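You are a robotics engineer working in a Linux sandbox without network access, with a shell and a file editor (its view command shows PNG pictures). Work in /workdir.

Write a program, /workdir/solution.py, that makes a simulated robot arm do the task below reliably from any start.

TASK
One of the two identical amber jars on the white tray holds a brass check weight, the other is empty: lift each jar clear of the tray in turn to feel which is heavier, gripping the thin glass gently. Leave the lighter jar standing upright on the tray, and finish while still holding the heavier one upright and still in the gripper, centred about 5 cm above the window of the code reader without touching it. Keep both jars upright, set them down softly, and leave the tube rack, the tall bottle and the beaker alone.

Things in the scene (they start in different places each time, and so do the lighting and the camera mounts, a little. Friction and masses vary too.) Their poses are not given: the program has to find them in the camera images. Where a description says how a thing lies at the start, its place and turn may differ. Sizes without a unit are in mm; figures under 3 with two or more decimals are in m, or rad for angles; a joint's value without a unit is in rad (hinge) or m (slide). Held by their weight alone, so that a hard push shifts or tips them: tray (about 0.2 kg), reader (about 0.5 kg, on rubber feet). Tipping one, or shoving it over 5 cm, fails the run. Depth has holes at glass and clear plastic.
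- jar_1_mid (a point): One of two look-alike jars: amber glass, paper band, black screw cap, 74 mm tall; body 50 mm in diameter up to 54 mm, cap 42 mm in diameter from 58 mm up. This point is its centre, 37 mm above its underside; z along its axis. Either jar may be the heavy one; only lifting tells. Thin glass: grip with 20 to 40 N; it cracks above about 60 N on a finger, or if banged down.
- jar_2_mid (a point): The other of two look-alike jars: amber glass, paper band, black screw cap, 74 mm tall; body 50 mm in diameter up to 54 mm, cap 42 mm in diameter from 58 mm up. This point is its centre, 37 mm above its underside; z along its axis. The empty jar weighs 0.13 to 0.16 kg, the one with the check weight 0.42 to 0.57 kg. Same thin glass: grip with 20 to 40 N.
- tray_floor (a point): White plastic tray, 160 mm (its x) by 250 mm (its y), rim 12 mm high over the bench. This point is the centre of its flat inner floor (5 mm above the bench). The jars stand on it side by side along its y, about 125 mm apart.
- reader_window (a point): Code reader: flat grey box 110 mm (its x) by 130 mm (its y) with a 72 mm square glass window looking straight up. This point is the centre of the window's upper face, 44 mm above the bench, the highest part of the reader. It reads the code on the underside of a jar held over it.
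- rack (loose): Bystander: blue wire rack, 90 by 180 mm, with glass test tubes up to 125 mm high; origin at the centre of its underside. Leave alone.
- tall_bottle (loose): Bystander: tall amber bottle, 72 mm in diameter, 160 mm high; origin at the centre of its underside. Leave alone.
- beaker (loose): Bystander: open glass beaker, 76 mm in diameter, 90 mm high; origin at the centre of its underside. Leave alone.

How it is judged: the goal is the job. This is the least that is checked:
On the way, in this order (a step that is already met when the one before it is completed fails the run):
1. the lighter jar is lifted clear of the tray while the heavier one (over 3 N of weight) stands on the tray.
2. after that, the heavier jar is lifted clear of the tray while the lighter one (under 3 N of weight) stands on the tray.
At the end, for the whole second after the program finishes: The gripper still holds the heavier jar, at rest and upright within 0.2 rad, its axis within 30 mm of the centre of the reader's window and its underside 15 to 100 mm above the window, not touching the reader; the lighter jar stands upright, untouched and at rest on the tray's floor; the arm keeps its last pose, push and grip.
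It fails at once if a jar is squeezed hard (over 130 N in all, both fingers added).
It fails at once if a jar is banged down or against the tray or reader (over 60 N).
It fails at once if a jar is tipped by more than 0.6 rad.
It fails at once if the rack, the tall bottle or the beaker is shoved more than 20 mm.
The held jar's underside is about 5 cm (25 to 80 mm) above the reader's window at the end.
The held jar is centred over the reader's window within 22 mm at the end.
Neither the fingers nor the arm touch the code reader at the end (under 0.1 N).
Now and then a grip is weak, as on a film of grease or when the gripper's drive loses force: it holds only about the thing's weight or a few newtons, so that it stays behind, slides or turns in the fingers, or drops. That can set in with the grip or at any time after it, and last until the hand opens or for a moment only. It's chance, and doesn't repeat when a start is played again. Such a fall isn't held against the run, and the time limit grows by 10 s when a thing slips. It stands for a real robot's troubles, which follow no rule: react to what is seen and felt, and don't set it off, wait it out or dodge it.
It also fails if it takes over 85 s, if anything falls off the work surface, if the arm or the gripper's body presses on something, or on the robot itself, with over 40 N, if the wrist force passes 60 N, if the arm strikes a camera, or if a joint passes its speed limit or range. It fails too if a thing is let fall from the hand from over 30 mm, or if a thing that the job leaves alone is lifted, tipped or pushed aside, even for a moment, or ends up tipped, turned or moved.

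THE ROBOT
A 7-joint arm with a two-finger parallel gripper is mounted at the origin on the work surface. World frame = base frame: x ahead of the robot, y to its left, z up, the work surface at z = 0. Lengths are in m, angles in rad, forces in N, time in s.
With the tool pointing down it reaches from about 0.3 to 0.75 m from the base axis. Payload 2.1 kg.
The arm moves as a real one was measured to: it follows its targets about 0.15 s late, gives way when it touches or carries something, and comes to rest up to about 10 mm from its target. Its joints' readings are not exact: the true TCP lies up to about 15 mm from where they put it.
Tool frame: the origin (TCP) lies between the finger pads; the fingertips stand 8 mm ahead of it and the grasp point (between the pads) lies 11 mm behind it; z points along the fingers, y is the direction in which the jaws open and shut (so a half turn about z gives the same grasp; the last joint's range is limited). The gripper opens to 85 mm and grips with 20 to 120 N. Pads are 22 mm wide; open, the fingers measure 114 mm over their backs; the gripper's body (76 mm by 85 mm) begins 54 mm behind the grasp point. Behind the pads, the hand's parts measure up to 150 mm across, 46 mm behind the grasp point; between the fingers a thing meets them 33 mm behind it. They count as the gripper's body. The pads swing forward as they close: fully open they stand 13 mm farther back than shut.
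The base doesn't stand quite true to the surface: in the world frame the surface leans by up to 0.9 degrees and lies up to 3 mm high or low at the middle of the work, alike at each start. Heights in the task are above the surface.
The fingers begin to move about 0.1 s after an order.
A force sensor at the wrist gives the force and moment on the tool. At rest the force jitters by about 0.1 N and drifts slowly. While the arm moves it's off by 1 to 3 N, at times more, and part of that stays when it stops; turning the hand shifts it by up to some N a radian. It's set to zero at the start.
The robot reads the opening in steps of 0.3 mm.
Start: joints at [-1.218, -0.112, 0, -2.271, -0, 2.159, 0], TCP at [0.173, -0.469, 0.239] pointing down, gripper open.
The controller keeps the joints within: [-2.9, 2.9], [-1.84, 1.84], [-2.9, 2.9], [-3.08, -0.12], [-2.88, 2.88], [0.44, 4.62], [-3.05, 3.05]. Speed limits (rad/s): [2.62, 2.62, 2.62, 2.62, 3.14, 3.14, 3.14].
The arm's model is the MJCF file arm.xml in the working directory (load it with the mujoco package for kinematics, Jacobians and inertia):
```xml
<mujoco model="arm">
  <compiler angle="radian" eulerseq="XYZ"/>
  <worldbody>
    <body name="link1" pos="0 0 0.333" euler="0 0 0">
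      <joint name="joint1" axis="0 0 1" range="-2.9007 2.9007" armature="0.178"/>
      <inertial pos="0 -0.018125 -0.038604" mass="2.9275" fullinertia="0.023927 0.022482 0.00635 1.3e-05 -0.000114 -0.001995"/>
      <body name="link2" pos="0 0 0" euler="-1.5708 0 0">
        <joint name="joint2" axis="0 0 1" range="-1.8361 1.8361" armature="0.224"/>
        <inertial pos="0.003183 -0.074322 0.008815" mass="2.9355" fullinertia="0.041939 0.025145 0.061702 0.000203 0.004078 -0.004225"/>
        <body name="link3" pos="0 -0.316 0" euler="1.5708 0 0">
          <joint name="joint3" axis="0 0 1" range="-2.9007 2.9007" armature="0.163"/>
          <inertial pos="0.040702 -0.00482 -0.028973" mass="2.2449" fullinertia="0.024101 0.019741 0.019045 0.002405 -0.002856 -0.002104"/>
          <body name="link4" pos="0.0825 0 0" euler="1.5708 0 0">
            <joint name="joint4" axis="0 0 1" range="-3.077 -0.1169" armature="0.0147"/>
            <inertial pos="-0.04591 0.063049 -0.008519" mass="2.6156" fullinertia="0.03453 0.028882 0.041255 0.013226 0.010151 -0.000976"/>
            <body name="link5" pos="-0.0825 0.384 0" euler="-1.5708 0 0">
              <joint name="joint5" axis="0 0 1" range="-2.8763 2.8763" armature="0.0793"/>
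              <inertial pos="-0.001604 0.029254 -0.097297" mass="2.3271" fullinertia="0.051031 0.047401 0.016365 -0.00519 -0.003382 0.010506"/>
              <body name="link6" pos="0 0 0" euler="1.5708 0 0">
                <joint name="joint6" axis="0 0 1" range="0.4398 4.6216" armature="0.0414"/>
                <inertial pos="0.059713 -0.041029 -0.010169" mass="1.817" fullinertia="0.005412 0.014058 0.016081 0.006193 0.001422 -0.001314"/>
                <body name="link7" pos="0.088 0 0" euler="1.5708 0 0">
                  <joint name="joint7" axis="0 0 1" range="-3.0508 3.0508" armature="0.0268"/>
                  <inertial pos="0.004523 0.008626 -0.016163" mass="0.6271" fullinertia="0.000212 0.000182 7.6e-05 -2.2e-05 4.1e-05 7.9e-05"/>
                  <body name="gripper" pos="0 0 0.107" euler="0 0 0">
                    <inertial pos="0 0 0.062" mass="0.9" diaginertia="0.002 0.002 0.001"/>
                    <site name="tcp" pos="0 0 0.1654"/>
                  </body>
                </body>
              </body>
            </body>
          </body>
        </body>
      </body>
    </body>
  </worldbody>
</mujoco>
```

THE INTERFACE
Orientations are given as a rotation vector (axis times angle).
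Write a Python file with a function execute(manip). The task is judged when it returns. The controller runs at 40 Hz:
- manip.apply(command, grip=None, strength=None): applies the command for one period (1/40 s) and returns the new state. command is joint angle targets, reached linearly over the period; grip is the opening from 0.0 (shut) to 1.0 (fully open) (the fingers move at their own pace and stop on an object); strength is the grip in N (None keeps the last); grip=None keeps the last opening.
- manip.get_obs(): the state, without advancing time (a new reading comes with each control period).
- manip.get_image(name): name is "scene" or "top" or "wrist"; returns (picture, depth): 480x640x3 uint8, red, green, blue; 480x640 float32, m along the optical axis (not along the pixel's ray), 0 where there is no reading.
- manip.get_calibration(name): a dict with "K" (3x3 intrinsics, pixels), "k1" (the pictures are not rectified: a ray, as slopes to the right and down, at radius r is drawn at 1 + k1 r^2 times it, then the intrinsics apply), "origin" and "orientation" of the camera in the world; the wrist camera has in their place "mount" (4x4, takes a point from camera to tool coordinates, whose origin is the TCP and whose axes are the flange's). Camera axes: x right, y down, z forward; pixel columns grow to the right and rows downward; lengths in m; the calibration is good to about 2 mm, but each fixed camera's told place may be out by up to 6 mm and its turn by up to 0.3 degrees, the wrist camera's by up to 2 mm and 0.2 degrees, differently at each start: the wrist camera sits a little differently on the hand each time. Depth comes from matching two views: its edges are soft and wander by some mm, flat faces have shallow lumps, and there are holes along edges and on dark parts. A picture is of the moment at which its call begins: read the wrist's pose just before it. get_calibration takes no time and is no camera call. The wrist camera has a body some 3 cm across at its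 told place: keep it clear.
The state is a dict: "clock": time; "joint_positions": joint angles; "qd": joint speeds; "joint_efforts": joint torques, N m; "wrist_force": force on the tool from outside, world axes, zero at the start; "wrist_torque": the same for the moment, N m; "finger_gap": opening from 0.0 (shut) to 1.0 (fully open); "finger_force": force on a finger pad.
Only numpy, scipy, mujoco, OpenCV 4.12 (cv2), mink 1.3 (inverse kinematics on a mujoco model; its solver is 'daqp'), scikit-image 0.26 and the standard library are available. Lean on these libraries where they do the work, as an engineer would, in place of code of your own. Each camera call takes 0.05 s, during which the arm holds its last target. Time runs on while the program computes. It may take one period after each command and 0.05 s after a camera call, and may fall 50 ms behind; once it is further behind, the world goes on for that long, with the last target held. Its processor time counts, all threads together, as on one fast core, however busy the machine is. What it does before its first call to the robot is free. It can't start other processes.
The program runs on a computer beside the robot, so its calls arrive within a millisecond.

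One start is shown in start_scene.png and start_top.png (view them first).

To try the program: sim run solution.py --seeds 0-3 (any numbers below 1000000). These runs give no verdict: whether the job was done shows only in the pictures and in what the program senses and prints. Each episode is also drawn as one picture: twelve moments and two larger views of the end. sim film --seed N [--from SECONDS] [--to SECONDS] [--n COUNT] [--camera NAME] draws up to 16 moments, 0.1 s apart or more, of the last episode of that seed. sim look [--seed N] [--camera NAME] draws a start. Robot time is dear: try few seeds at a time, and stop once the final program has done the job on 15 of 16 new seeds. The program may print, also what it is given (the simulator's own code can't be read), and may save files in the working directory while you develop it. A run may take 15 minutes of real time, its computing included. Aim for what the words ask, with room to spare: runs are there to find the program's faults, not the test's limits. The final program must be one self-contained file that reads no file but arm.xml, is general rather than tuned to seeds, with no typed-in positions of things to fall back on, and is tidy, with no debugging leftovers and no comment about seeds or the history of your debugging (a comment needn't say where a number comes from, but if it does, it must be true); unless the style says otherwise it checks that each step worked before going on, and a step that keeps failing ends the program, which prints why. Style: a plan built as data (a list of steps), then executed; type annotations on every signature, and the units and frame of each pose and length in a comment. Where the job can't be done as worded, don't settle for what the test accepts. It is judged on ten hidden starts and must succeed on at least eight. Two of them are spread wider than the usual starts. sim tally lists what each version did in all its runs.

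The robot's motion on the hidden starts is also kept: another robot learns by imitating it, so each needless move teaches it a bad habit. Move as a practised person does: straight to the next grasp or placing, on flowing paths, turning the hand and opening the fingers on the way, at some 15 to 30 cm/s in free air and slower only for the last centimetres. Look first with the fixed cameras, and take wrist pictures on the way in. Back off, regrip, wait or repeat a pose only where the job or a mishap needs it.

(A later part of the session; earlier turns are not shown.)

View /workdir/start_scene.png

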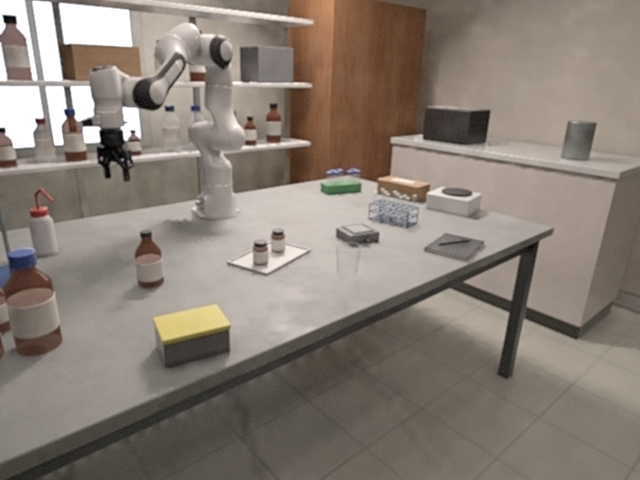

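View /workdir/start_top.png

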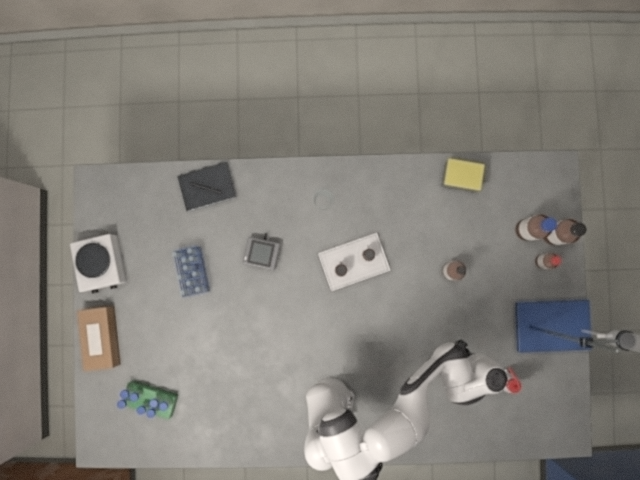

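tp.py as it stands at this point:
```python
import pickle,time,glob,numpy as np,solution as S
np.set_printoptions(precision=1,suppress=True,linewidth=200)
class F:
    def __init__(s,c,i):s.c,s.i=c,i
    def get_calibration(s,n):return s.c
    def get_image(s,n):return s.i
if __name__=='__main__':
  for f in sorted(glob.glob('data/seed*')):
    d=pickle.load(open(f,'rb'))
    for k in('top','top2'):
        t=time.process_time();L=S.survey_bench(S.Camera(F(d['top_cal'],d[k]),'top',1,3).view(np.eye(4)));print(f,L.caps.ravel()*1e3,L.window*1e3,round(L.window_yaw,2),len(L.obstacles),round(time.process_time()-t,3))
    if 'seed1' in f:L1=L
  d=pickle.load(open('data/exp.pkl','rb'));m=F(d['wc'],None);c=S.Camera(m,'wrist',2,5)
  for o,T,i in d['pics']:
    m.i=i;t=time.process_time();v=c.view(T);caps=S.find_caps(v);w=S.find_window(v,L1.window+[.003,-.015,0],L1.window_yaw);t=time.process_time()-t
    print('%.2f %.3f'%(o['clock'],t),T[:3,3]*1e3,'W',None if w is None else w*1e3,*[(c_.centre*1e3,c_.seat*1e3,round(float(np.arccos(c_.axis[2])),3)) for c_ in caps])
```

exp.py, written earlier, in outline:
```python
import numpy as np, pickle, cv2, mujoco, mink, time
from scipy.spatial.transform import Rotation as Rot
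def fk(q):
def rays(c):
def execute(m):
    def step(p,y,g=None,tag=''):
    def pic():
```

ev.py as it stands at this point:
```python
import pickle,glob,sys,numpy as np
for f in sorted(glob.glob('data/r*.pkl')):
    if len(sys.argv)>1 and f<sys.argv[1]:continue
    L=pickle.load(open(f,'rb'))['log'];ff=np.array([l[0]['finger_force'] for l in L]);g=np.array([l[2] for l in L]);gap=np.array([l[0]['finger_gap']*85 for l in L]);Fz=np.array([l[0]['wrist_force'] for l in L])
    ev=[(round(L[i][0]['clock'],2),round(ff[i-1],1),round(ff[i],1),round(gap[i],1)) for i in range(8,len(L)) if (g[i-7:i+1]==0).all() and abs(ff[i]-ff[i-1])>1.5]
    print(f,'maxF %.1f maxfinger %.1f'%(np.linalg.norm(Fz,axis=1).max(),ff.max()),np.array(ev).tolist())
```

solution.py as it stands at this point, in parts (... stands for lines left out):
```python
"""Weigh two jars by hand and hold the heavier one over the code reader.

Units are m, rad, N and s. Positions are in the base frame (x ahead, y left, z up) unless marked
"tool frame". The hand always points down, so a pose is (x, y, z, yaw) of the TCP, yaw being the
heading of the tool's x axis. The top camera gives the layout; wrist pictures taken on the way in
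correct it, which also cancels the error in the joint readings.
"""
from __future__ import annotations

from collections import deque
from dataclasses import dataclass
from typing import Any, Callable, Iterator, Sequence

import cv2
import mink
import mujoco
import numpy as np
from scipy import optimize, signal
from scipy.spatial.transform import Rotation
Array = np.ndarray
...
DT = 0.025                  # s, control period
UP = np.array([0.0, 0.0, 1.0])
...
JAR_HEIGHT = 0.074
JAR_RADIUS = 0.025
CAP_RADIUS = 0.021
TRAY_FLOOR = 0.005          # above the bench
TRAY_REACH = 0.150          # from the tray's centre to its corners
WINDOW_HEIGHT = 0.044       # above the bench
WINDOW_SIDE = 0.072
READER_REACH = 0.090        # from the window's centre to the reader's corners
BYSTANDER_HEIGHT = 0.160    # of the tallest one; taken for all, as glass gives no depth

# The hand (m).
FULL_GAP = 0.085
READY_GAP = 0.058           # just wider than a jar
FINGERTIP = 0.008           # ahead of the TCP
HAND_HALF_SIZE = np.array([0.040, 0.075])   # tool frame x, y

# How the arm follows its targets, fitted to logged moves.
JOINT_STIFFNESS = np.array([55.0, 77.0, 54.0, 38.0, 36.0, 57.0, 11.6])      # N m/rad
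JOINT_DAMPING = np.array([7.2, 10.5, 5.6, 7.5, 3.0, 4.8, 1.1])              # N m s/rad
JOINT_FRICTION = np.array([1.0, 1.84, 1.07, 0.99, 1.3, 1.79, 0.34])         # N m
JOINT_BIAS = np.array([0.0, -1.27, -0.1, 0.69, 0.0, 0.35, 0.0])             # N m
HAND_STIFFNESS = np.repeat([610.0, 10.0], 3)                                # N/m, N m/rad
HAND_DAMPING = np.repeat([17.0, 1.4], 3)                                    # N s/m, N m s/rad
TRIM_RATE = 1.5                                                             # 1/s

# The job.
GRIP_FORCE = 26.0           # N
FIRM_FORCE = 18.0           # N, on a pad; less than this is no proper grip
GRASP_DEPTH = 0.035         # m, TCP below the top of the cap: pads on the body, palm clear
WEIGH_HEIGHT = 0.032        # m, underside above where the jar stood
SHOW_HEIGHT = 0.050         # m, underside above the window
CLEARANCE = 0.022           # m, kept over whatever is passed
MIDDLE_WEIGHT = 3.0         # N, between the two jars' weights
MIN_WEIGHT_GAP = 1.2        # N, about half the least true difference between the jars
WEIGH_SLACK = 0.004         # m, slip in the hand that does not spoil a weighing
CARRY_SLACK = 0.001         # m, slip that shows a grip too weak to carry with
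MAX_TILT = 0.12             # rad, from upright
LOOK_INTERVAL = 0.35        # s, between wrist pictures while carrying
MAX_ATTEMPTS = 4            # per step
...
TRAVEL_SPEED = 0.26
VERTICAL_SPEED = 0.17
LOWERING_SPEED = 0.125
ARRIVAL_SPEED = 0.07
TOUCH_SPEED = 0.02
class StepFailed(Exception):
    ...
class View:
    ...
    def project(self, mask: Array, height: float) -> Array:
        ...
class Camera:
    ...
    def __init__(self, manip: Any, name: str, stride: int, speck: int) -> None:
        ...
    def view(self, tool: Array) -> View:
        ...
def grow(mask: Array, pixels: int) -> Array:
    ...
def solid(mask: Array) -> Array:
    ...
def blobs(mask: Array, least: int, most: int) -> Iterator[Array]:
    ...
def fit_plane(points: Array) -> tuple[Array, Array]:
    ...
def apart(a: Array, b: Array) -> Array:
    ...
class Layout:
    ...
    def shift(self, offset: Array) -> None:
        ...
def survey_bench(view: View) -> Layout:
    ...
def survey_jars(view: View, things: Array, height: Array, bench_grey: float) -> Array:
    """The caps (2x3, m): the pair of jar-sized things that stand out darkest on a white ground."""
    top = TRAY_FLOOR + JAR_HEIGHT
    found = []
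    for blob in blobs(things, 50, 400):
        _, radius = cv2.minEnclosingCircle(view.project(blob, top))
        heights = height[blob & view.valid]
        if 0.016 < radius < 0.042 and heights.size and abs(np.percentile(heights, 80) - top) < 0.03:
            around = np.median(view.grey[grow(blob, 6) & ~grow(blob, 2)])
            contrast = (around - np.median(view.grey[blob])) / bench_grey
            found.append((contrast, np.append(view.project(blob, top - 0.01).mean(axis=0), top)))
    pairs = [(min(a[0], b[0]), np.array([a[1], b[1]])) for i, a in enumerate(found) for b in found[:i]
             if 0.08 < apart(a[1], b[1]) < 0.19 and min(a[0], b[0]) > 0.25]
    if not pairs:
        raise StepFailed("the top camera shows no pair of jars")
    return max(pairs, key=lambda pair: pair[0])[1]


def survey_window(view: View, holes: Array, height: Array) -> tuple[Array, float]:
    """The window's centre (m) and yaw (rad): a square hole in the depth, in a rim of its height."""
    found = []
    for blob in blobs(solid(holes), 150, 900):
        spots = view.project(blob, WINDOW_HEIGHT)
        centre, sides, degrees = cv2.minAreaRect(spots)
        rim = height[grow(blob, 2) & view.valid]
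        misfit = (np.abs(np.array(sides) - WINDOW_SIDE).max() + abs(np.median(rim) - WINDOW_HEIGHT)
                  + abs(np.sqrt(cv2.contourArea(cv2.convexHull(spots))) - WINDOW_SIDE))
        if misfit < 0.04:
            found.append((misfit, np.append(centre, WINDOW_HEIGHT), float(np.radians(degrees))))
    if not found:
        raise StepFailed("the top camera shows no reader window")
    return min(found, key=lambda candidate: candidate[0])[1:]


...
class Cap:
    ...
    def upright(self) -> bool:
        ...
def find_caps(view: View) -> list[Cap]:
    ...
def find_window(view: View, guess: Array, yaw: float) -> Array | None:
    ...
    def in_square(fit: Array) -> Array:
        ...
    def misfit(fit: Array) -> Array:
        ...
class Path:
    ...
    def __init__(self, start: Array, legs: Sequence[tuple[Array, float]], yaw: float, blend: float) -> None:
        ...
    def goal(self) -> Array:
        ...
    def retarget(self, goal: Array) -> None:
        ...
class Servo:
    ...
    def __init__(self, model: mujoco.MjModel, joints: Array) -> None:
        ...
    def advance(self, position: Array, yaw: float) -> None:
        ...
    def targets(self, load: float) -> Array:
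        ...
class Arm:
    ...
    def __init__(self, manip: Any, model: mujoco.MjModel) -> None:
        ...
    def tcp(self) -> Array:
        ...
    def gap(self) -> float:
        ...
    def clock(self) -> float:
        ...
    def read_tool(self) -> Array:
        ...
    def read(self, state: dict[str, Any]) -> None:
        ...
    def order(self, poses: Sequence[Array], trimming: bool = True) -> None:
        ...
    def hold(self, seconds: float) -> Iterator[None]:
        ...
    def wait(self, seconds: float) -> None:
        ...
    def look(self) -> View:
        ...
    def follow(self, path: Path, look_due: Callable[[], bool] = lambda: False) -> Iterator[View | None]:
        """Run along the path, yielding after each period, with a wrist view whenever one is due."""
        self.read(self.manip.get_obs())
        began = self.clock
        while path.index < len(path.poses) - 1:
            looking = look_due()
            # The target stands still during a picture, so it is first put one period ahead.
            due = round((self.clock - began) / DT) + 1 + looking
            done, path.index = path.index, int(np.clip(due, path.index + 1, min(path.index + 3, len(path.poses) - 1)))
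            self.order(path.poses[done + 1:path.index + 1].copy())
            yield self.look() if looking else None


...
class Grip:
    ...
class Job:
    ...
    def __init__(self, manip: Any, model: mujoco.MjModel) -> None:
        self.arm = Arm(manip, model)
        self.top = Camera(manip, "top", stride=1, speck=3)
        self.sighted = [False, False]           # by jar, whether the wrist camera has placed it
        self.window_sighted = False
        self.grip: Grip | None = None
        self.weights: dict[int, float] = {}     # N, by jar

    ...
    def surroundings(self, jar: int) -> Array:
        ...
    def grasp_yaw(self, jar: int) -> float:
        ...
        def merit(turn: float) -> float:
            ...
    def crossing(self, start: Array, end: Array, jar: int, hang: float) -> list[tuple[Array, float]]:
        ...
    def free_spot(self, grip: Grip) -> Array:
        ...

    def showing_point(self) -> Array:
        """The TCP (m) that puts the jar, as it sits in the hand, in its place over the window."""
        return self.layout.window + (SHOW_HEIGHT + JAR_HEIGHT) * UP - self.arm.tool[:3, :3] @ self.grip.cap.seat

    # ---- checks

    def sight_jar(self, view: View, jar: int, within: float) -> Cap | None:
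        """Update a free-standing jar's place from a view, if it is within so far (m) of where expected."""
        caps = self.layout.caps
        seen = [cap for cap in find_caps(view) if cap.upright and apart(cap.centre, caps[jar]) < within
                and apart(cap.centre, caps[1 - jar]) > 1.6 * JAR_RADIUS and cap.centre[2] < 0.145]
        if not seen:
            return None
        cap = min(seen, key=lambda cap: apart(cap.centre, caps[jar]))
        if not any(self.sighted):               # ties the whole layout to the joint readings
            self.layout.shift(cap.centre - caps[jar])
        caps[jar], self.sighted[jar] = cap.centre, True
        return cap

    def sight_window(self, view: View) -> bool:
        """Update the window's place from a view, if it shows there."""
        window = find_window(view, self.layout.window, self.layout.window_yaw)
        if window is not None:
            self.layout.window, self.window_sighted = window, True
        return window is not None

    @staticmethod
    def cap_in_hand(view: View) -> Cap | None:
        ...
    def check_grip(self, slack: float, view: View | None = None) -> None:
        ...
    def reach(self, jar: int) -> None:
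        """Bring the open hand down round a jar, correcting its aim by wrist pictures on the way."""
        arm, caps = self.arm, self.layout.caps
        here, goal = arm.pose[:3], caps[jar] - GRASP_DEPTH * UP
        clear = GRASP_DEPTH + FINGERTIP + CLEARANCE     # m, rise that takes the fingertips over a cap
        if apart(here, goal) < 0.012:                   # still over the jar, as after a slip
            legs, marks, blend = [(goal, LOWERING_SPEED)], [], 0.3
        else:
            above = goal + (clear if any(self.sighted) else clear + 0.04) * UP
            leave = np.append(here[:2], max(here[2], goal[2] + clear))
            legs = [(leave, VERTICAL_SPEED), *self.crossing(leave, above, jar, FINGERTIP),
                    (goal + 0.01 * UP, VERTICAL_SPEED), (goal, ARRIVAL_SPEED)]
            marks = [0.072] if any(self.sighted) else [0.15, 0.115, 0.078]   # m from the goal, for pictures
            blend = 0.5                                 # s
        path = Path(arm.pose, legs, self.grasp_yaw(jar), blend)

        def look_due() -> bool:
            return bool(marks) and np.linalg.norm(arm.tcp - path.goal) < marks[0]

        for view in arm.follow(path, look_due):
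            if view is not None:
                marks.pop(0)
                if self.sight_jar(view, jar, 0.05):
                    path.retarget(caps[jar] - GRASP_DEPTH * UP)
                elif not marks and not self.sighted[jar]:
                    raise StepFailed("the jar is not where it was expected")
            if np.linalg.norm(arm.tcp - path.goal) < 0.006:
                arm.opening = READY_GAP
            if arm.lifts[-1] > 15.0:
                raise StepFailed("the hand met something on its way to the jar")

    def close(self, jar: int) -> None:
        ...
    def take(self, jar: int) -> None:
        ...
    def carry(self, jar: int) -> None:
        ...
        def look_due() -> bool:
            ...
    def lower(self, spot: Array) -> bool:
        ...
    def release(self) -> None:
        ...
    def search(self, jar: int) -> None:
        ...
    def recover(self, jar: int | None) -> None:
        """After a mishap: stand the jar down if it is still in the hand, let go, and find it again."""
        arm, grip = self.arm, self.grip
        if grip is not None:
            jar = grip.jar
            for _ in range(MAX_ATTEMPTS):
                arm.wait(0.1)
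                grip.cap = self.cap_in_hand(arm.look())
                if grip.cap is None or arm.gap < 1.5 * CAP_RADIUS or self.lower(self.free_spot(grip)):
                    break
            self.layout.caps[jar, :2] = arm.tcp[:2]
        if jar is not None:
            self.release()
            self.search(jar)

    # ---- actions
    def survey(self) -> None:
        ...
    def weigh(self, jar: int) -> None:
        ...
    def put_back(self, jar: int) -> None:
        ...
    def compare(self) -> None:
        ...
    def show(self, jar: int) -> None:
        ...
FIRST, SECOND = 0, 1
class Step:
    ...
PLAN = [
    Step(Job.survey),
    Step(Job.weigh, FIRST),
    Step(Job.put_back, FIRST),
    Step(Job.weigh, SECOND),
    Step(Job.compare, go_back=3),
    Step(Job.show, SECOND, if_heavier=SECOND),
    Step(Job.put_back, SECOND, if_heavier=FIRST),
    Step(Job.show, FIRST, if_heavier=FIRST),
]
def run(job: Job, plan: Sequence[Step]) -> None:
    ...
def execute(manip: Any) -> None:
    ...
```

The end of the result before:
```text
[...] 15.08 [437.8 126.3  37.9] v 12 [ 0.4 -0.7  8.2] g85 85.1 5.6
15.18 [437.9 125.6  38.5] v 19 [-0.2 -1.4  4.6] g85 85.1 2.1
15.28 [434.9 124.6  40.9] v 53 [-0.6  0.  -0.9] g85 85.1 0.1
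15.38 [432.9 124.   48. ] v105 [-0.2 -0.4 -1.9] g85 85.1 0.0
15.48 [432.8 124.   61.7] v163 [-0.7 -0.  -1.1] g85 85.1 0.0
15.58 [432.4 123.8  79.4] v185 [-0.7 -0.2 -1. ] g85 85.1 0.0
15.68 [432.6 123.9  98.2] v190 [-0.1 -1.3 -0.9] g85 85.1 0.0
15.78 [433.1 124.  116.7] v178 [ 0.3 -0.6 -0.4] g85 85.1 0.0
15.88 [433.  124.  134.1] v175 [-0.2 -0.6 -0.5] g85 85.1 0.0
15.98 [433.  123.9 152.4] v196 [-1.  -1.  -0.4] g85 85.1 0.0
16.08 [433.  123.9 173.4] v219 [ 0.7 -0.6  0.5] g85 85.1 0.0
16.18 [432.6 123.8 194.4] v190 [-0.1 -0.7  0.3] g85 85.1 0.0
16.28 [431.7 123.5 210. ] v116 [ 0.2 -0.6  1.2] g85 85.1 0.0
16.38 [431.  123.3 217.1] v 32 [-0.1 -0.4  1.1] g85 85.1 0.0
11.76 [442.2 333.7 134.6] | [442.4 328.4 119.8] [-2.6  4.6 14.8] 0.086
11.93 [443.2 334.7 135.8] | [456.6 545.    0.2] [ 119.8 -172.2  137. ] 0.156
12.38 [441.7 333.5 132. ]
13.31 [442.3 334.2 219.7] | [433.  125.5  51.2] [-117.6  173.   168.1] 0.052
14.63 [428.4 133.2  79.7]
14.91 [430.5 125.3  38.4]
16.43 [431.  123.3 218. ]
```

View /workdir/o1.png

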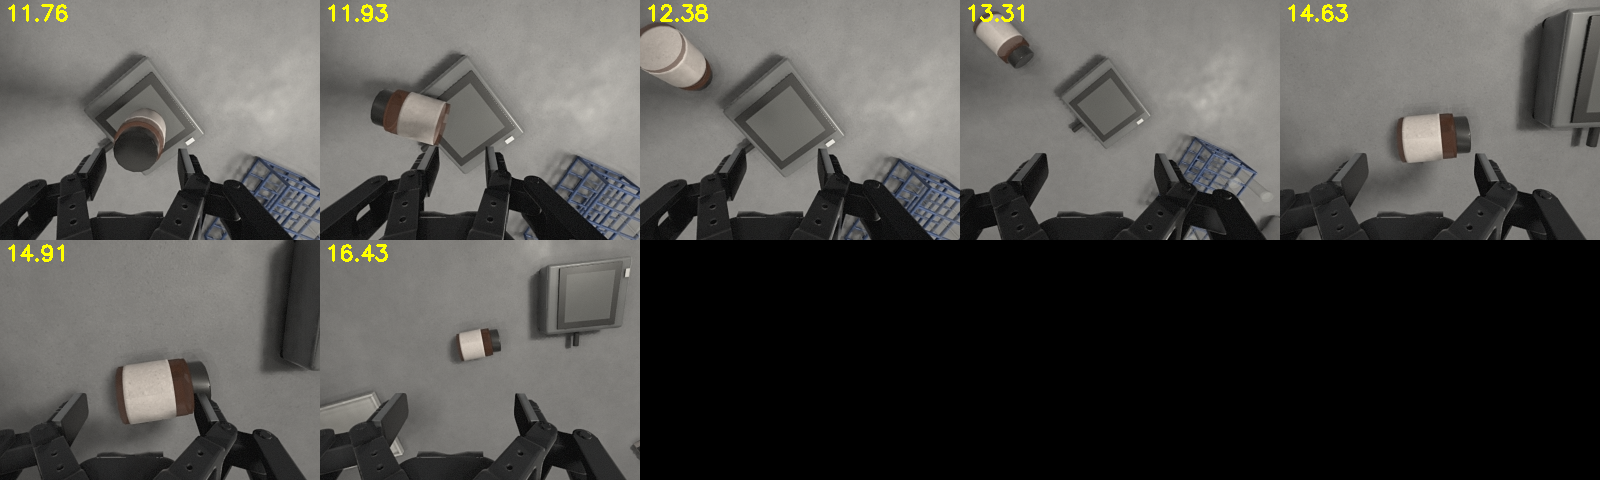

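```bash
cd /workdir; python - <<'E'
s=open('solution.py').read()
def R(a,b,n=1):
    global s
    assert s.count(a)==n,(a,s.count(a))
    s=s.replace(a,b)
def B(a,b,new):
    global s
    i=s.index(a);j=s.index(b,i);s=s[:i]+new+s[j:]
B("    def sight_jar","    def sight_window",'''    def sight_jar(self, view: View, jar: int, within: float) -> Cap | None:
        """Update a standing jar's place from a view, if it is within so far (m) of where expected."""
        caps = self.layout.caps
        leeway = 0.016 if self.registered else 0.03                 # m, in height
        lowest = self.layout.tray[2] - TRAY_FLOOR + JAR_HEIGHT      # m, cap of a jar on the bench
        seen = [cap for cap in find_caps(view)
                if cap.upright and lowest - leeway < cap.centre[2] < lowest + WINDOW_HEIGHT + leeway
                and apart(cap.centre, caps[jar]) < within and apart(cap.centre, caps[1 - jar]) > 1.6 * JAR_RADIUS]
        if not seen:
            return None
        cap = min(seen, key=lambda cap: apart(cap.centre, caps[jar]))
        if not self.registered:
            self.layout.shift(cap.centre - caps[jar])
        caps[jar], self.sighted[jar], self.registered = cap.centre, True, True
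        return cap

''')
s=s.replace("any(self.sighted)","self.registered")
R("        self.sighted = [False, False]           # by jar, whether the wrist camera has placed it\n","""        self.registered = False                 # whether the layout is tied to the joint readings yet
        self.sighted = [False, False]           # by jar, whether the wrist camera has placed it for sure
""")
R("""            self.search(jar)
""","""            self.search(jar)
            self.sighted[jar] = False
""")
R("[0.072] if self.registered else [0.15, 0.115, 0.078]","[0.072] if self.sighted[jar] else [0.08, 0.07] if self.registered else [0.15, 0.115, 0.078]") if 0 else None
R("""                if self.sight_jar(view, jar, 0.05):
                    path.retarget(caps[jar] - GRASP_DEPTH * UP)
                elif not marks and not self.sighted[jar]:
                    raise StepFailed("the jar is not where it was expected")
""","""                if self.sight_jar(view, jar, 0.05):
                    path.retarget(caps[jar] - GRASP_DEPTH * UP)
                elif not marks and not self.sighted[jar]:
                    raise StepFailed("the jar is not where it was expected")
""")
R("""        cap = min(seen, key=lambda cap: apart(cap.centre, caps[jar]))
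""","""        cap = min(seen, key=lambda cap: apart(cap.centre, caps[jar]))
""")
open('solution.py','w').write(s)
E
sed -n '/^# -* the job/,$p' solution.py; awk 'length>115{print FILENAME":"NR": "length}' solution.py
```

```text
# ---------------------------------------------------------------------------- the job

@dataclass
class Grip:
    """A jar in the hand."""
    jar: int
    stood: Array    # m, base frame, centre of its underside when it was taken
    seat: Array     # m, tool frame, centre of its cap when it was taken
    gap: float      # m, the opening when it was taken
    tare: float     # N, upward force on the empty hand just before
    cap: Cap        # as last seen


class Job:
    """The actions that the plan is made of, and what they have found out."""
    layout: Layout

    def __init__(self, manip: Any, model: mujoco.MjModel) -> None:
        self.arm = Arm(manip, model)
        self.top = Camera(manip, "top", stride=1, speck=3)
        self.registered = False                 # whether the layout is tied to the joint readings yet
        self.sighted = [False, False]           # by jar, whether the wrist camera has placed it for sure
        self.window_sighted = False
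        self.grip: Grip | None = None
        self.weights: dict[int, float] = {}     # N, by jar

    # ---- planning moves

    def surroundings(self, jar: int) -> Array:
        """Points (Nx3, m) on top of everything that is in the way when handling this jar."""
        return np.vstack([self.layout.obstacles, self.layout.caps[1 - jar]])

    def grasp_yaw(self, jar: int) -> float:
        """The yaw (rad) that leaves the hand room at the jar with the least turning."""
        cap, points = self.layout.caps[jar], self.surroundings(jar)
        offsets = (points[points[:, 2] > cap[2] - GRASP_DEPTH - 2 * FINGERTIP] - cap)[:, :2]
        beside = apart(cap, self.arm.pose) < 0.2
        easiest = self.arm.pose[3] if beside else np.arctan2(*self.layout.tray[1::-1])

        def merit(turn: float) -> float:
            local = offsets @ Rotation.from_euler("z", easiest + turn).as_matrix()[:2, :2]
            return (abs(local) - HAND_HALF_SIZE).max(axis=1).min(initial=0.03) - 0.002 * abs(turn)

        return float(easiest + max(np.linspace(-np.pi / 2, np.pi / 2, 13), key=merit))

    def crossing(self, start: Array, end: Array, jar: int, hang: float) -> list[tuple[Array, float]]:
        """Legs from start to end (m): straight, but over anything in the way of a hand or load that
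        reaches hang (m) below the TCP."""
        line = np.linspace(start, end, 30)
        points = self.surroundings(jar)
        passed = apart(line[:, None], points) < 0.085
        needed = np.where(passed, points[:, 2], -np.inf).max(axis=1) + CLEARANCE + hang
        blocked = line[needed > line[:, 2]]
        over = [np.append(point[:2], needed.max()) for point in blocked[[0, -1]]] if len(blocked) else []
        return [(point, TRAVEL_SPEED) for point in (*over, end)]

    def free_spot(self, grip: Grip) -> Array:
        """The nearest place (m) to stand the held jar: where it stood, the bench, or the window."""
        layout, here = self.layout, self.arm.pose
        bench = np.linspace(grip.stood, layout.window, 30)
        bench[:, 2] = layout.tray[2] - TRAY_FLOOR
        free = ((apart(bench, layout.tray) > TRAY_REACH + 2 * JAR_RADIUS)
                & (apart(bench[:, None], self.surroundings(grip.jar)).min(axis=1) > 0.085))
        return min([grip.stood, layout.window, *bench[free]], key=lambda spot: apart(spot, here))

    def showing_point(self) -> Array:
        """The TCP (m) that puts the jar, as it sits in the hand, in its place over the window."""
        return self.layout.window + (SHOW_HEIGHT + JAR_HEIGHT) * UP - self.arm.tool[:3, :3] @ self.grip.cap.seat

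    # ---- checks

    def sight_jar(self, view: View, jar: int, within: float) -> Cap | None:
        """Update a standing jar's place from a view, if it is within so far (m) of where expected."""
        caps = self.layout.caps
        leeway = 0.016 if self.registered else 0.03                 # m, in height
        lowest = self.layout.tray[2] - TRAY_FLOOR + JAR_HEIGHT      # m, cap of a jar on the bench
        seen = [cap for cap in find_caps(view)
                if cap.upright and lowest - leeway < cap.centre[2] < lowest + WINDOW_HEIGHT + leeway
                and apart(cap.centre, caps[jar]) < within and apart(cap.centre, caps[1 - jar]) > 1.6 * JAR_RADIUS]
        if not seen:
            return None
        cap = min(seen, key=lambda cap: apart(cap.centre, caps[jar]))
        if not self.registered:
            self.layout.shift(cap.centre - caps[jar])
        caps[jar], self.sighted[jar], self.registered = cap.centre, True, True
        return cap

    def sight_window(self, view: View) -> bool:
        """Update the window's place from a view, if it shows there."""
        window = find_window(view, self.layout.window, self.layout.window_yaw)
        if window is not None:
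            self.layout.window, self.window_sighted = window, True
        return window is not None

    @staticmethod
    def cap_in_hand(view: View) -> Cap | None:
        """The cap between or just below the fingers, if there is one."""
        return next((cap for cap in find_caps(view) if np.linalg.norm(cap.seat[:2]) < JAR_RADIUS
                     and cap.seat[2] < 2 * FINGERTIP), None)

    def check_grip(self, slack: float, view: View | None = None) -> None:
        """Raise if the fingers, or the view if there is one, show the jar slipping by over slack (m)."""
        arm, grip = self.arm, self.grip
        if arm.state["finger_force"] < FIRM_FORCE:
            raise StepFailed("the grip lost its force")
        if view is not None:
            cap = self.cap_in_hand(view)
            if cap is None or not cap.upright or apart(cap.seat, grip.seat) > 0.005:
                raise StepFailed("the jar turned in the hand or left it")
            grip.cap = cap
        if grip.gap - arm.gap > slack or grip.cap.seat[2] - grip.seat[2] > slack:
            raise StepFailed("the jar slid in the hand")

    # ---- parts of actions

    def reach(self, jar: int) -> None:
        """Bring the open hand down round a jar, correcting its aim by wrist pictures on the way."""
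        arm, caps = self.arm, self.layout.caps
        here, goal = arm.pose[:3], caps[jar] - GRASP_DEPTH * UP
        clear = GRASP_DEPTH + FINGERTIP + CLEARANCE     # m, rise that takes the fingertips over a cap
        if apart(here, goal) < 0.012:                   # still over the jar, as after a slip
            legs, marks, blend = [(goal, LOWERING_SPEED)], [], 0.3
        else:
            above = goal + (clear if self.registered else clear + 0.04) * UP
            leave = np.append(here[:2], max(here[2], goal[2] + clear))
            legs = [(leave, VERTICAL_SPEED), *self.crossing(leave, above, jar, FINGERTIP),
                    (goal + 0.01 * UP, VERTICAL_SPEED), (goal, ARRIVAL_SPEED)]
            marks = [0.072] if self.registered else [0.15, 0.115, 0.078]   # m from the goal, for pictures
            blend = 0.5                                 # s
        path = Path(arm.pose, legs, self.grasp_yaw(jar), blend)

        def look_due() -> bool:
            return bool(marks) and np.linalg.norm(arm.tcp - path.goal) < marks[0]

        for view in arm.follow(path, look_due):
            if view is not None:
                marks.pop(0)
                if self.sight_jar(view, jar, 0.05):
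                    path.retarget(caps[jar] - GRASP_DEPTH * UP)
                elif not marks and not self.sighted[jar]:
                    raise StepFailed("the jar is not where it was expected")
            if np.linalg.norm(arm.tcp - path.goal) < 0.006:
                arm.opening = READY_GAP
            if arm.lifts[-1] > 15.0:
                raise StepFailed("the hand met something on its way to the jar")

    def close(self, jar: int) -> None:
        """Close the fingers on the jar, slowing for the touch, while the hand settles."""
        arm = self.arm
        tare = arm.lifts[-1]
        for opening in np.r_[np.full(4, READY_GAP), np.linspace(READY_GAP, 0.046, 7)]:
            arm.opening = opening
            arm.order([arm.pose])
            if arm.state["finger_force"] < 0.1 and arm.gap > 0.055:
                tare = float(np.mean(list(arm.lifts)[-5:]))
        arm.opening = 0.0
        squeezed = 0
        for _ in arm.hold(0.8):
            squeezed += arm.state["finger_force"] > FIRM_FORCE
            if squeezed == 2:
                break
        cap = self.cap_in_hand(arm.look())
        if cap is None or squeezed < 2 or abs(arm.gap - 2 * JAR_RADIUS) > 0.005:
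            raise StepFailed("the fingers did not get a firm hold of the jar's body")
        self.grip = Grip(jar, cap.centre - JAR_HEIGHT * UP, cap.seat, arm.gap, tare, cap)
        arm.load = self.weights.get(jar, MIDDLE_WEIGHT)

    def take(self, jar: int) -> None:
        """Grasp the jar by its body from above, unless it is in the hand already."""
        if self.grip is None:
            self.reach(jar)
            self.close(jar)

    def carry(self, jar: int) -> None:
        """Take the held jar to the window, watching the grip and steering by wrist pictures."""
        arm, grip = self.arm, self.grip
        here, end = arm.pose[:3], self.showing_point()
        hang = JAR_HEIGHT + grip.seat[2]    # m, the underside below the TCP
        on_ground = here[2] - hang < grip.stood[2] + WEIGH_HEIGHT / 2
        leave = here + (SHOW_HEIGHT if on_ground else 0.0) * UP
        near = end + (leave - end) * [1, 1, 0] * min(1.0, 0.1 / max(apart(leave, end), 1e-3))
        legs = [(leave, VERTICAL_SPEED), *self.crossing(leave, near, jar, hang), (end, VERTICAL_SPEED)]
        swing = np.arctan2(end[1], end[0]) - np.arctan2(here[1], here[0])   # rad, about the base
        path = Path(arm.pose, legs, arm.pose[3] + swing, 0.6)
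        next_look = arm.clock + LOOK_INTERVAL

        def look_due() -> bool:
            return arm.clock > next_look

        for view in arm.follow(path, look_due):
            self.check_grip(CARRY_SLACK, view)
            if view is not None:
                next_look = arm.clock + LOOK_INTERVAL
                if apart(arm.tcp, end) > 0.02 and self.sight_window(view):
                    path.retarget(self.showing_point())

    def lower(self, spot: Array) -> bool:
        """Lower the held jar until it stands on spot (m), creeping for the last millimetres.
        False if the fingers tell on the way that it has slid."""
        arm, grip = self.arm, self.grip
        here, gap = arm.pose[:3], arm.gap
        goal = spot + JAR_HEIGHT * UP - arm.tool[:3, :3] @ grip.cap.seat
        if arm.tcp[2] - goal[2] < 0.002:
            return True
        legs = [(np.append(goal[:2], min(here[2], goal[2] + 0.007)), LOWERING_SPEED),
                (goal - 0.012 * UP, TOUCH_SPEED)]
        if apart(here, goal) > 0.015:
            legs.insert(0, (np.append(goal[:2], here[2]), TRAVEL_SPEED))
        for _ in arm.follow(Path(arm.pose, legs, arm.pose[3], 0.4)):
            borne = np.mean(list(arm.lifts)[-2:]) > grip.tare + 0.7 - 0.3 * arm.load
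            if (borne and arm.tcp[2] < goal[2] + 0.004) or arm.lifts[-1] > grip.tare + 6.0:
                break
            if arm.gap < gap - 0.003:
                return False
        return True

    def release(self) -> None:
        """Open the fingers and wait until they are off the jar."""
        self.arm.opening, self.arm.load, self.grip = FULL_GAP, 0.0, None
        for _ in self.arm.hold(0.8):
            if self.arm.gap > 2 * JAR_RADIUS + 0.008:
                break

    def search(self, jar: int) -> None:
        """Find a jar that got away, from where the hand is or else from higher up."""
        arm = self.arm
        if self.sight_jar(arm.look(), jar, 0.2):
            return
        up = np.append(arm.pose[:2], max(arm.pose[2], 0.16))
        above = np.append(self.layout.caps[jar, :2], 0.22)
        for _ in arm.follow(Path(arm.pose, [(up, VERTICAL_SPEED), (above, TRAVEL_SPEED)], arm.pose[3], 0.5)):
            pass
        if not self.sight_jar(arm.look(), jar, 0.3):
            raise StepFailed("no upright jar can be seen where it was lost")

    def recover(self, jar: int | None) -> None:
        """After a mishap: stand the jar down if it is still in the hand, let go, and find it again."""
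        arm, grip = self.arm, self.grip
        if grip is not None:
            jar = grip.jar
            for _ in range(MAX_ATTEMPTS):
                arm.wait(0.1)
                grip.cap = self.cap_in_hand(arm.look())
                if grip.cap is None or arm.gap < 1.5 * CAP_RADIUS or self.lower(self.free_spot(grip)):
                    break
            self.layout.caps[jar, :2] = arm.tcp[:2]
        if jar is not None:
            self.release()
            self.search(jar)
            self.sighted[jar] = False

    # ---- actions

    def survey(self) -> None:
        """Find everything with the top camera; the jar nearer the hand becomes the first."""
        self.layout = survey_bench(self.top.view(self.arm.tool))
        self.layout.caps = self.layout.caps[np.argsort(apart(self.layout.caps, self.arm.pose))]

    def weigh(self, jar: int) -> None:
        """Lift the jar clear and feel its weight at rest."""
        self.take(jar)
        arm, grip = self.arm, self.grip
        lift = Path(arm.pose, [(arm.pose[:3] + WEIGH_HEIGHT * UP, VERTICAL_SPEED)], arm.pose[3], 0.45)
        for _ in arm.follow(lift):
            self.check_grip(WEIGH_SLACK)
        for _ in arm.hold(0.45):
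            self.check_grip(WEIGH_SLACK)
        weight = grip.tare - float(np.mean(arm.lifts))
        self.check_grip(WEIGH_SLACK, arm.look())
        if grip.cap.centre[2] - JAR_HEIGHT - grip.stood[2] < 0.75 * WEIGH_HEIGHT:
            raise StepFailed("the jar did not come clear of the tray")
        self.weights[jar] = arm.load = weight
        print(f"jar {jar + 1} weighs {weight:.1f} N")

    def put_back(self, jar: int) -> None:
        """Stand the jar softly where it stood, let go, and see that it stands."""
        if self.grip is not None:
            if not self.lower(self.grip.stood):
                raise StepFailed("the jar slid on its way down")
            self.release()
        cap = self.sight_jar(self.arm.look(), jar, 0.05)
        if cap is None or abs(cap.centre[2] - JAR_HEIGHT - self.layout.tray[2]) > 0.01:
            raise StepFailed("the jar does not stand upright on the tray")

    def compare(self) -> None:
        """Make sure that the weights tell the jars apart."""
        if abs(self.weights[FIRST] - self.weights[SECOND]) < MIN_WEIGHT_GAP:
            raise StepFailed("the two jars feel alike")

    def show(self, jar: int) -> None:
        """Hold the jar still over the reader's window, and see that it is centred there."""
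        arm = self.arm
        self.take(jar)
        self.check_grip(CARRY_SLACK)
        self.carry(jar)
        for _ in range(MAX_ATTEMPTS):
            for _ in arm.hold(0.25):
                self.check_grip(CARRY_SLACK)
            view = arm.look()
            self.check_grip(CARRY_SLACK, view)
            self.sight_window(view)
            miss = self.showing_point() - arm.tcp
            if self.window_sighted and np.linalg.norm(miss) < 0.009:
                print(f"holding jar {jar + 1} {1000 * (SHOW_HEIGHT - miss[2]):.0f} mm above the window, "
                      f"{1000 * np.linalg.norm(miss[:2]):.0f} mm off its centre")
                return
            for _ in arm.follow(Path(arm.pose, [(arm.pose[:3] + miss, ARRIVAL_SPEED)], arm.pose[3], 0.4)):
                self.check_grip(CARRY_SLACK)
        raise StepFailed("the jar could not be seen to be centred over the window")


# ---------------------------------------------------------------------------- the plan

FIRST, SECOND = 0, 1


@dataclass(frozen=True)
class Step:
    """An action, and the jar that it handles, if any."""
    action: Callable[..., None]
    jar: int | None = None
    if_heavier: int | None = None   # skip the step unless this jar proved the heavier
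    go_back: int = 0                # how many steps before it must be done again if it fails


PLAN = [
    Step(Job.survey),
    Step(Job.weigh, FIRST),
    Step(Job.put_back, FIRST),
    Step(Job.weigh, SECOND),
    Step(Job.compare, go_back=3),
    Step(Job.show, SECOND, if_heavier=SECOND),
    Step(Job.put_back, SECOND, if_heavier=FIRST),
    Step(Job.show, FIRST, if_heavier=FIRST),
]


def run(job: Job, plan: Sequence[Step]) -> None:
    """Do the steps in turn; recover from a failed one and try again, a few times at most."""
    failures = [0] * len(plan)
    index = 0
    while index < len(plan):
        step = plan[index]
        try:
            if step.if_heavier is None or step.if_heavier == max(job.weights, key=job.weights.get):
                step.action(job, *([] if step.jar is None else [step.jar]))
            index += 1
        except StepFailed as failure:
            failures[index] += 1
            print(f"{job.arm.clock:.1f} s, {step.action.__name__} failed: {failure}")
            if failures[index] == MAX_ATTEMPTS:
                raise
            job.recover(step.jar)
            index -= step.go_back


def execute(manip: Any) -> None:
    """Run the plan on the robot."""
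    try:
        run(Job(manip, mujoco.MjModel.from_xml_path("arm.xml")), PLAN)
    except StepFailed as failure:
        print(f"giving up: {failure}")
solution.py:433: 118
```

```bash
cd /workdir; python - <<'E'
s=open('solution.py').read()
def R(a,b,n=1):
    global s
    assert s.count(a)==n,(a,s.count(a))
    s=s.replace(a,b)
def B(a,b,new):
    global s
    i=s.index(a);j=s.index(b,i);s=s[:i]+new+s[j:]
B("        here, gap = arm.pose[:3], arm.gap","        for _ in arm.follow(Path(arm.pose, legs, arm.pose[3], 0.4))",'''        here, gap = arm.pose[:3], arm.gap                                       # m
        goal = spot + JAR_HEIGHT * UP - arm.tool[:3, :3] @ grip.cap.seat        # m, TCP as it lands
        legs = []
        if apart(here, goal) > 0.015:
            above = np.append(goal[:2], max(here[2], goal[2] + CLEARANCE))
            legs = self.crossing(here, above, grip.jar, JAR_HEIGHT + grip.cap.seat[2])
        elif arm.tcp[2] - goal[2] < 0.002:                                      # it stands already
            return True
        creep = 0.007 if legs else min(0.007, here[2] - goal[2])                # m
        legs += [(goal + creep * UP, LOWERING_SPEED), (goal - 0.012 * UP, TOUCH_SPEED)]
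''')
R("""                grip.cap = self.cap_in_hand(arm.look())
                if grip.cap is None or arm.gap < 1.5 * CAP_RADIUS or self.lower(self.free_spot(grip)):
                    break
""","""                cap = self.cap_in_hand(arm.look())
                if cap is None or arm.gap < 1.5 * CAP_RADIUS:
                    break
                grip.cap = cap
                if self.lower(self.free_spot(grip)):
                    break
""")
R("FIRST, SECOND = 0, 1\n\n\n","")
R("# The job.\n","# The job.\nFIRST, SECOND = 0, 1        # the jars, in the order in which they are weighed\n")
R("HAND_HALF_SIZE = np.array([0.040, 0.075])   # tool frame x, y\n","HAND_HALF_SIZE = np.array([0.040, 0.075])   # tool frame x, y\nHAND_REACH = 0.085          # anything this near the tool's axis counts as being under the hand\n")
R("points) < 0.085","points) < HAND_REACH");R(".min(axis=1) > 0.085",".min(axis=1) > HAND_REACH")
R("easiest = self.arm.pose[3] if beside else np.arctan2(*self.layout.tray[1::-1])","easiest = self.arm.pose[3] if beside else bearing(self.layout.tray)     # rad")
R("swing = np.arctan2(end[1], end[0]) - np.arctan2(here[1], here[0])   # rad, about the base\n        path = Path(arm.pose, legs, arm.pose[3] + swing, 0.6)","path = Path(arm.pose, legs, arm.pose[3] + bearing(end) - bearing(here), 0.6)")
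R('''@dataclass
class Layout:''','''def bearing(point: Array) -> float:
    """The direction (rad) of a point (m) as seen from the base."""
    return float(np.arctan2(point[1], point[0]))


@dataclass
class Layout:''')
R('''        def merit(turn: float) -> float:
''','''        def merit(turn: float) -> float:
            """The room (m, enough at 0.03) beside the hand after a turn (rad), less a price for turning."""
''')
R("- cap)[:, :2]\n","- cap)[:, :2]     # m\n")
R("+ CLEARANCE + hang\n","+ CLEARANCE + hang   # m, TCP height\n")
R("here, goal = arm.pose[:3], caps[jar] - GRASP_DEPTH * UP\n","here, goal = arm.pose[:3], caps[jar] - GRASP_DEPTH * UP     # m, TCP\n")
R("here, end = arm.pose[:3], self.showing_point()\n        hang = JAR_HEIGHT + grip.seat[2]    # m,","here, end = arm.pose[:3], self.showing_point()      # m, TCP\n        hang = JAR_HEIGHT + grip.seat[2]                    # m,")
R("        near = end + (leave","        # The last 0.1 m are level, and slower.\n        near = end + (leave")
R("            above = goal + (clear if","            # The first approach comes in higher, to leave time for a larger correction.\n            above = goal + (clear if")
R("miss = self.showing_point() - arm.tcp\n","miss = self.showing_point() - arm.tcp   # m\n")
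R("        up = np.append(arm.pose[:2], max(arm.pose[2], 0.16))\n        above = np.append(self.layout.caps[jar, :2], 0.22)\n","        up = np.append(arm.pose[:2], max(arm.pose[2], 0.16))    # m, TCP\n        above = np.append(self.layout.caps[jar, :2], 0.22)      # m, TCP\n")
R("        tare = arm.lifts[-1]\n","        tare = arm.lifts[-1]    # N\n")
R("""            done, path.index = path.index, int(np.clip(due, path.index + 1, min(path.index + 3, len(path.poses) - 1)))
""","""            done = path.index
            path.index = min(max(due, done + 1), done + 3, len(path.poses) - 1)
""")
R("Units are m, rad, N and s. Positions are","Units are m, rad, N and s, also for bare numbers in the code. Positions are")
B('Units are m, rad','"""\nfrom __future__','''Units are m, rad, N and s, for bare thresholds too. Positions are in the base frame (x ahead, y left,
z up) unless marked "tool frame". The hand always points down, so a pose is (x, y, z, yaw) of the TCP,
yaw being the heading of the tool's x axis. The top camera gives the layout; wrist pictures taken on
the way in correct it, which also cancels the error in the joint readings.
''')
open('solution.py','w').write(s)
E
cat > marg.py <<'E'
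from tp import *;from exp import fk;import cv2
src=open('solution.py').read().replace("    if not pairs:","    print('contrast',[round(f[0],2) for f in found],len(pairs),end=' ')\n    if not pairs:").replace("        if misfit < 0.04:","        print('misfit %.3f'%misfit,end=' ')\n        if misfit < 0.04:")
import types,sys;T=types.ModuleType('T');sys.modules['T']=T;exec(src,T.__dict__)
r=np.random.default_rng(0);ok=np.zeros(3);n=0
for f in sorted(glob.glob('data/r*.pkl'))[:13]:
    d=pickle.load(open(f,'rb'));T.survey_bench(T.Camera(F(d['cal']['top'],d['pics'][0][2]),'top',1,3).view(np.eye(4)));print()
    m=F(d['cal']['wrist'],None);c=S.Camera(m,'wrist',2,5)
    for nm,o,i in d['pics']:
        if nm=='wrist' and o['finger_force']>20:
            n+=1
            for k,p in enumerate((.15,.3,.45)):
                z=cv2.GaussianBlur(r.standard_normal((480,640)),(0,0),2);dp=i[1].copy();dp[(z<np.quantile(z,p))&(i[0].max(2)<70)]=0;m.i=(i[0],dp)
                ok[k]+=S.Job.cap_in_hand(c.view(fk(o['joint_positions']))) is not None
print(ok,n)
E
python marg.py; python -m pyflakes solution.py 2>&1 | head
```

```text
contrast [np.float64(0.76), np.float64(0.82), np.float64(0.03), np.float64(0.57)] 1 misfit 0.006 misfit 0.023 
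contrast [np.float64(0.69), np.float64(0.73), np.float64(0.42)] 1 misfit 0.002 misfit 0.043 
contrast [np.float64(0.8), np.float64(0.84), np.float64(0.06)] 1 misfit 0.036 misfit 0.007 
contrast [np.float64(1.0), np.float64(0.96)] 1 misfit 0.026 misfit 0.004 
contrast [np.float64(0.82), np.float64(0.74), np.float64(0.02)] 1 misfit 0.003 misfit 0.020 
contrast [np.float64(0.78), np.float64(0.75), np.float64(0.05), np.float64(0.48), np.float64(0.08)] 1 misfit 0.029 misfit 0.004 
contrast [np.float64(0.66), np.float64(0.62), np.float64(0.04)] 1 misfit 0.003 misfit 0.033 
contrast [np.float64(0.73), np.float64(0.74), np.float64(0.05)] 1 misfit 0.029 misfit 0.003 misfit 0.040 
contrast [np.float64(0.78), np.float64(0.69), np.float64(0.09)] 1 misfit 0.007 misfit 0.036 
contrast [np.float64(0.71), np.float64(0.76), np.float64(0.46)] 1 misfit 0.036 misfit 0.008 
contrast [np.float64(0.73), np.float64(0.7), np.float64(0.03), np.float64(0.59), np.float64(0.07)] 1 misfit 0.026 misfit 0.009 
contrast [np.float64(0.49), np.float64(0.57), np.float64(-0.01)] 1 misfit 0.031 misfit 0.003 
contrast [np.float64(0.78), np.float64(0.75), np.float64(0.05), np.float64(0.48), np.float64(0.08)] 1 misfit 0.029 misfit 0.004 
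[137. 137. 134.] 137
```

```bash
cd /workdir; sed -i 's/abs(np.median(rim) - WINDOW_HEIGHT)/np.abs(rim - WINDOW_HEIGHT).mean()/' solution.py; python marg.py | sed 's/.*\] 1//'; sim run solution.py --seeds 100-107 | grep -v printed
```

```text
 misfit 0.007 misfit 0.065 
 misfit 0.007 misfit 0.070 
 misfit 0.059 misfit 0.008 
 misfit 0.054 misfit 0.007 
 misfit 0.006 misfit 0.061 
 misfit 0.073 misfit 0.007 
 misfit 0.007 misfit 0.069 
 misfit 0.036 misfit 0.008 misfit 0.064 
 misfit 0.008 misfit 0.064 
 misfit 0.072 misfit 0.009 
 misfit 0.056 misfit 0.010 
 misfit 0.067 misfit 0.007 
 misfit 0.073 misfit 0.007 
37
seed 100: ran (15.7 s, 0.12 s of it while the program computed)
  peaks (forces smoothed over 0.04 s; joint_speed as a share of its limit): {'wrist_N': 6.08, 'joint_speed': 0.24}
    jar 1 weighs 1.8 N
    9.2 s, weigh failed: the grip lost its force
    jar 2 weighs 4.8 N
    holding jar 2 53 mm above the window, 1 mm off its centre
seed 101: ran (16.58 s, 0.13 s of it while the program computed)
  peaks (forces smoothed over 0.04 s; joint_speed as a share of its limit): {'wrist_N': 6.35, 'joint_speed': 0.21}
    jar 1 weighs 5.1 N
    jar 2 weighs 1.6 N
    holding jar 1 50 mm above the window, 1 mm off its centre
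seed 102: ran (14.43 s, 0.06 s of it while the program computed)
  peaks (forces smoothed over 0.04 s; joint_speed as a share of its limit): {'wrist_N': 6.0, 'joint_speed': 0.34}
    jar 1 weighs 1.4 N
    jar 2 weighs 4.8 N
    holding jar 2 48 mm above the window, 8 mm off its centre
seed 103: ran (16.64 s, 0.12 s of it while the program computed)
  peaks (forces smoothed over 0.04 s; joint_speed as a share of its limit): {'wrist_N': 5.87, 'joint_speed': 0.25}
    jar 1 weighs 4.6 N
    jar 2 weighs 1.6 N
    holding jar 1 49 mm above the window, 1 mm off its centre
seed 104: ran (17.25 s)
  peaks (forces smoothed over 0.04 s; joint_speed as a share of its limit): {'wrist_N': 5.38, 'joint_speed': 0.25}
    jar 1 weighs 4.2 N
    jar 2 weighs 1.5 N
    holding jar 1 52 mm above the window, 4 mm off its centre
seed 105: ran (17.9 s)
  peaks (forces smoothed over 0.04 s; joint_speed as a share of its limit): {'wrist_N': 5.57, 'joint_speed': 0.28}
    jar 1 weighs 4.3 N
    jar 2 weighs 1.7 N
    holding jar 1 50 mm above the window, 1 mm off its centre
seed 106: ran (17.04 s, 0.07 s of it while the program computed)
  peaks (forces smoothed over 0.04 s; joint_speed as a share of its limit): {'wrist_N': 6.56, 'joint_speed': 0.24}
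    jar 1 weighs 5.3 N
    jar 2 weighs 1.7 N
    holding jar 1 49 mm above the window, 1 mm off its centre
seed 107: ran (14.42 s, 0.07 s of it while the program computed)
  peaks (forces smoothed over 0.04 s; joint_speed as a share of its limit): {'wrist_N': 5.5, 'joint_speed': 0.25}
    jar 1 weighs 1.6 N
    jar 2 weighs 4.5 N
    holding jar 2 53 mm above the window, 3 mm off its centre
seed 100 drawn, picture: /workdir/pics/film_40_100.png
seed 101 drawn, picture: /workdir/pics/film_40_101.png
seed 102 drawn, picture: /workdir/pics/film_40_102.png
seed 103 drawn, picture: /workdir/pics/film_40_103.png
seed 104 drawn, picture: /workdir/pics/film_40_104.png
seed 105 drawn, picture: /workdir/pics/film_40_105.png
seed 106 drawn, picture: /workdir/pics/film_40_106.png
seed 107 drawn, picture: /workdir/pics/film_40_107.png
8 run
```

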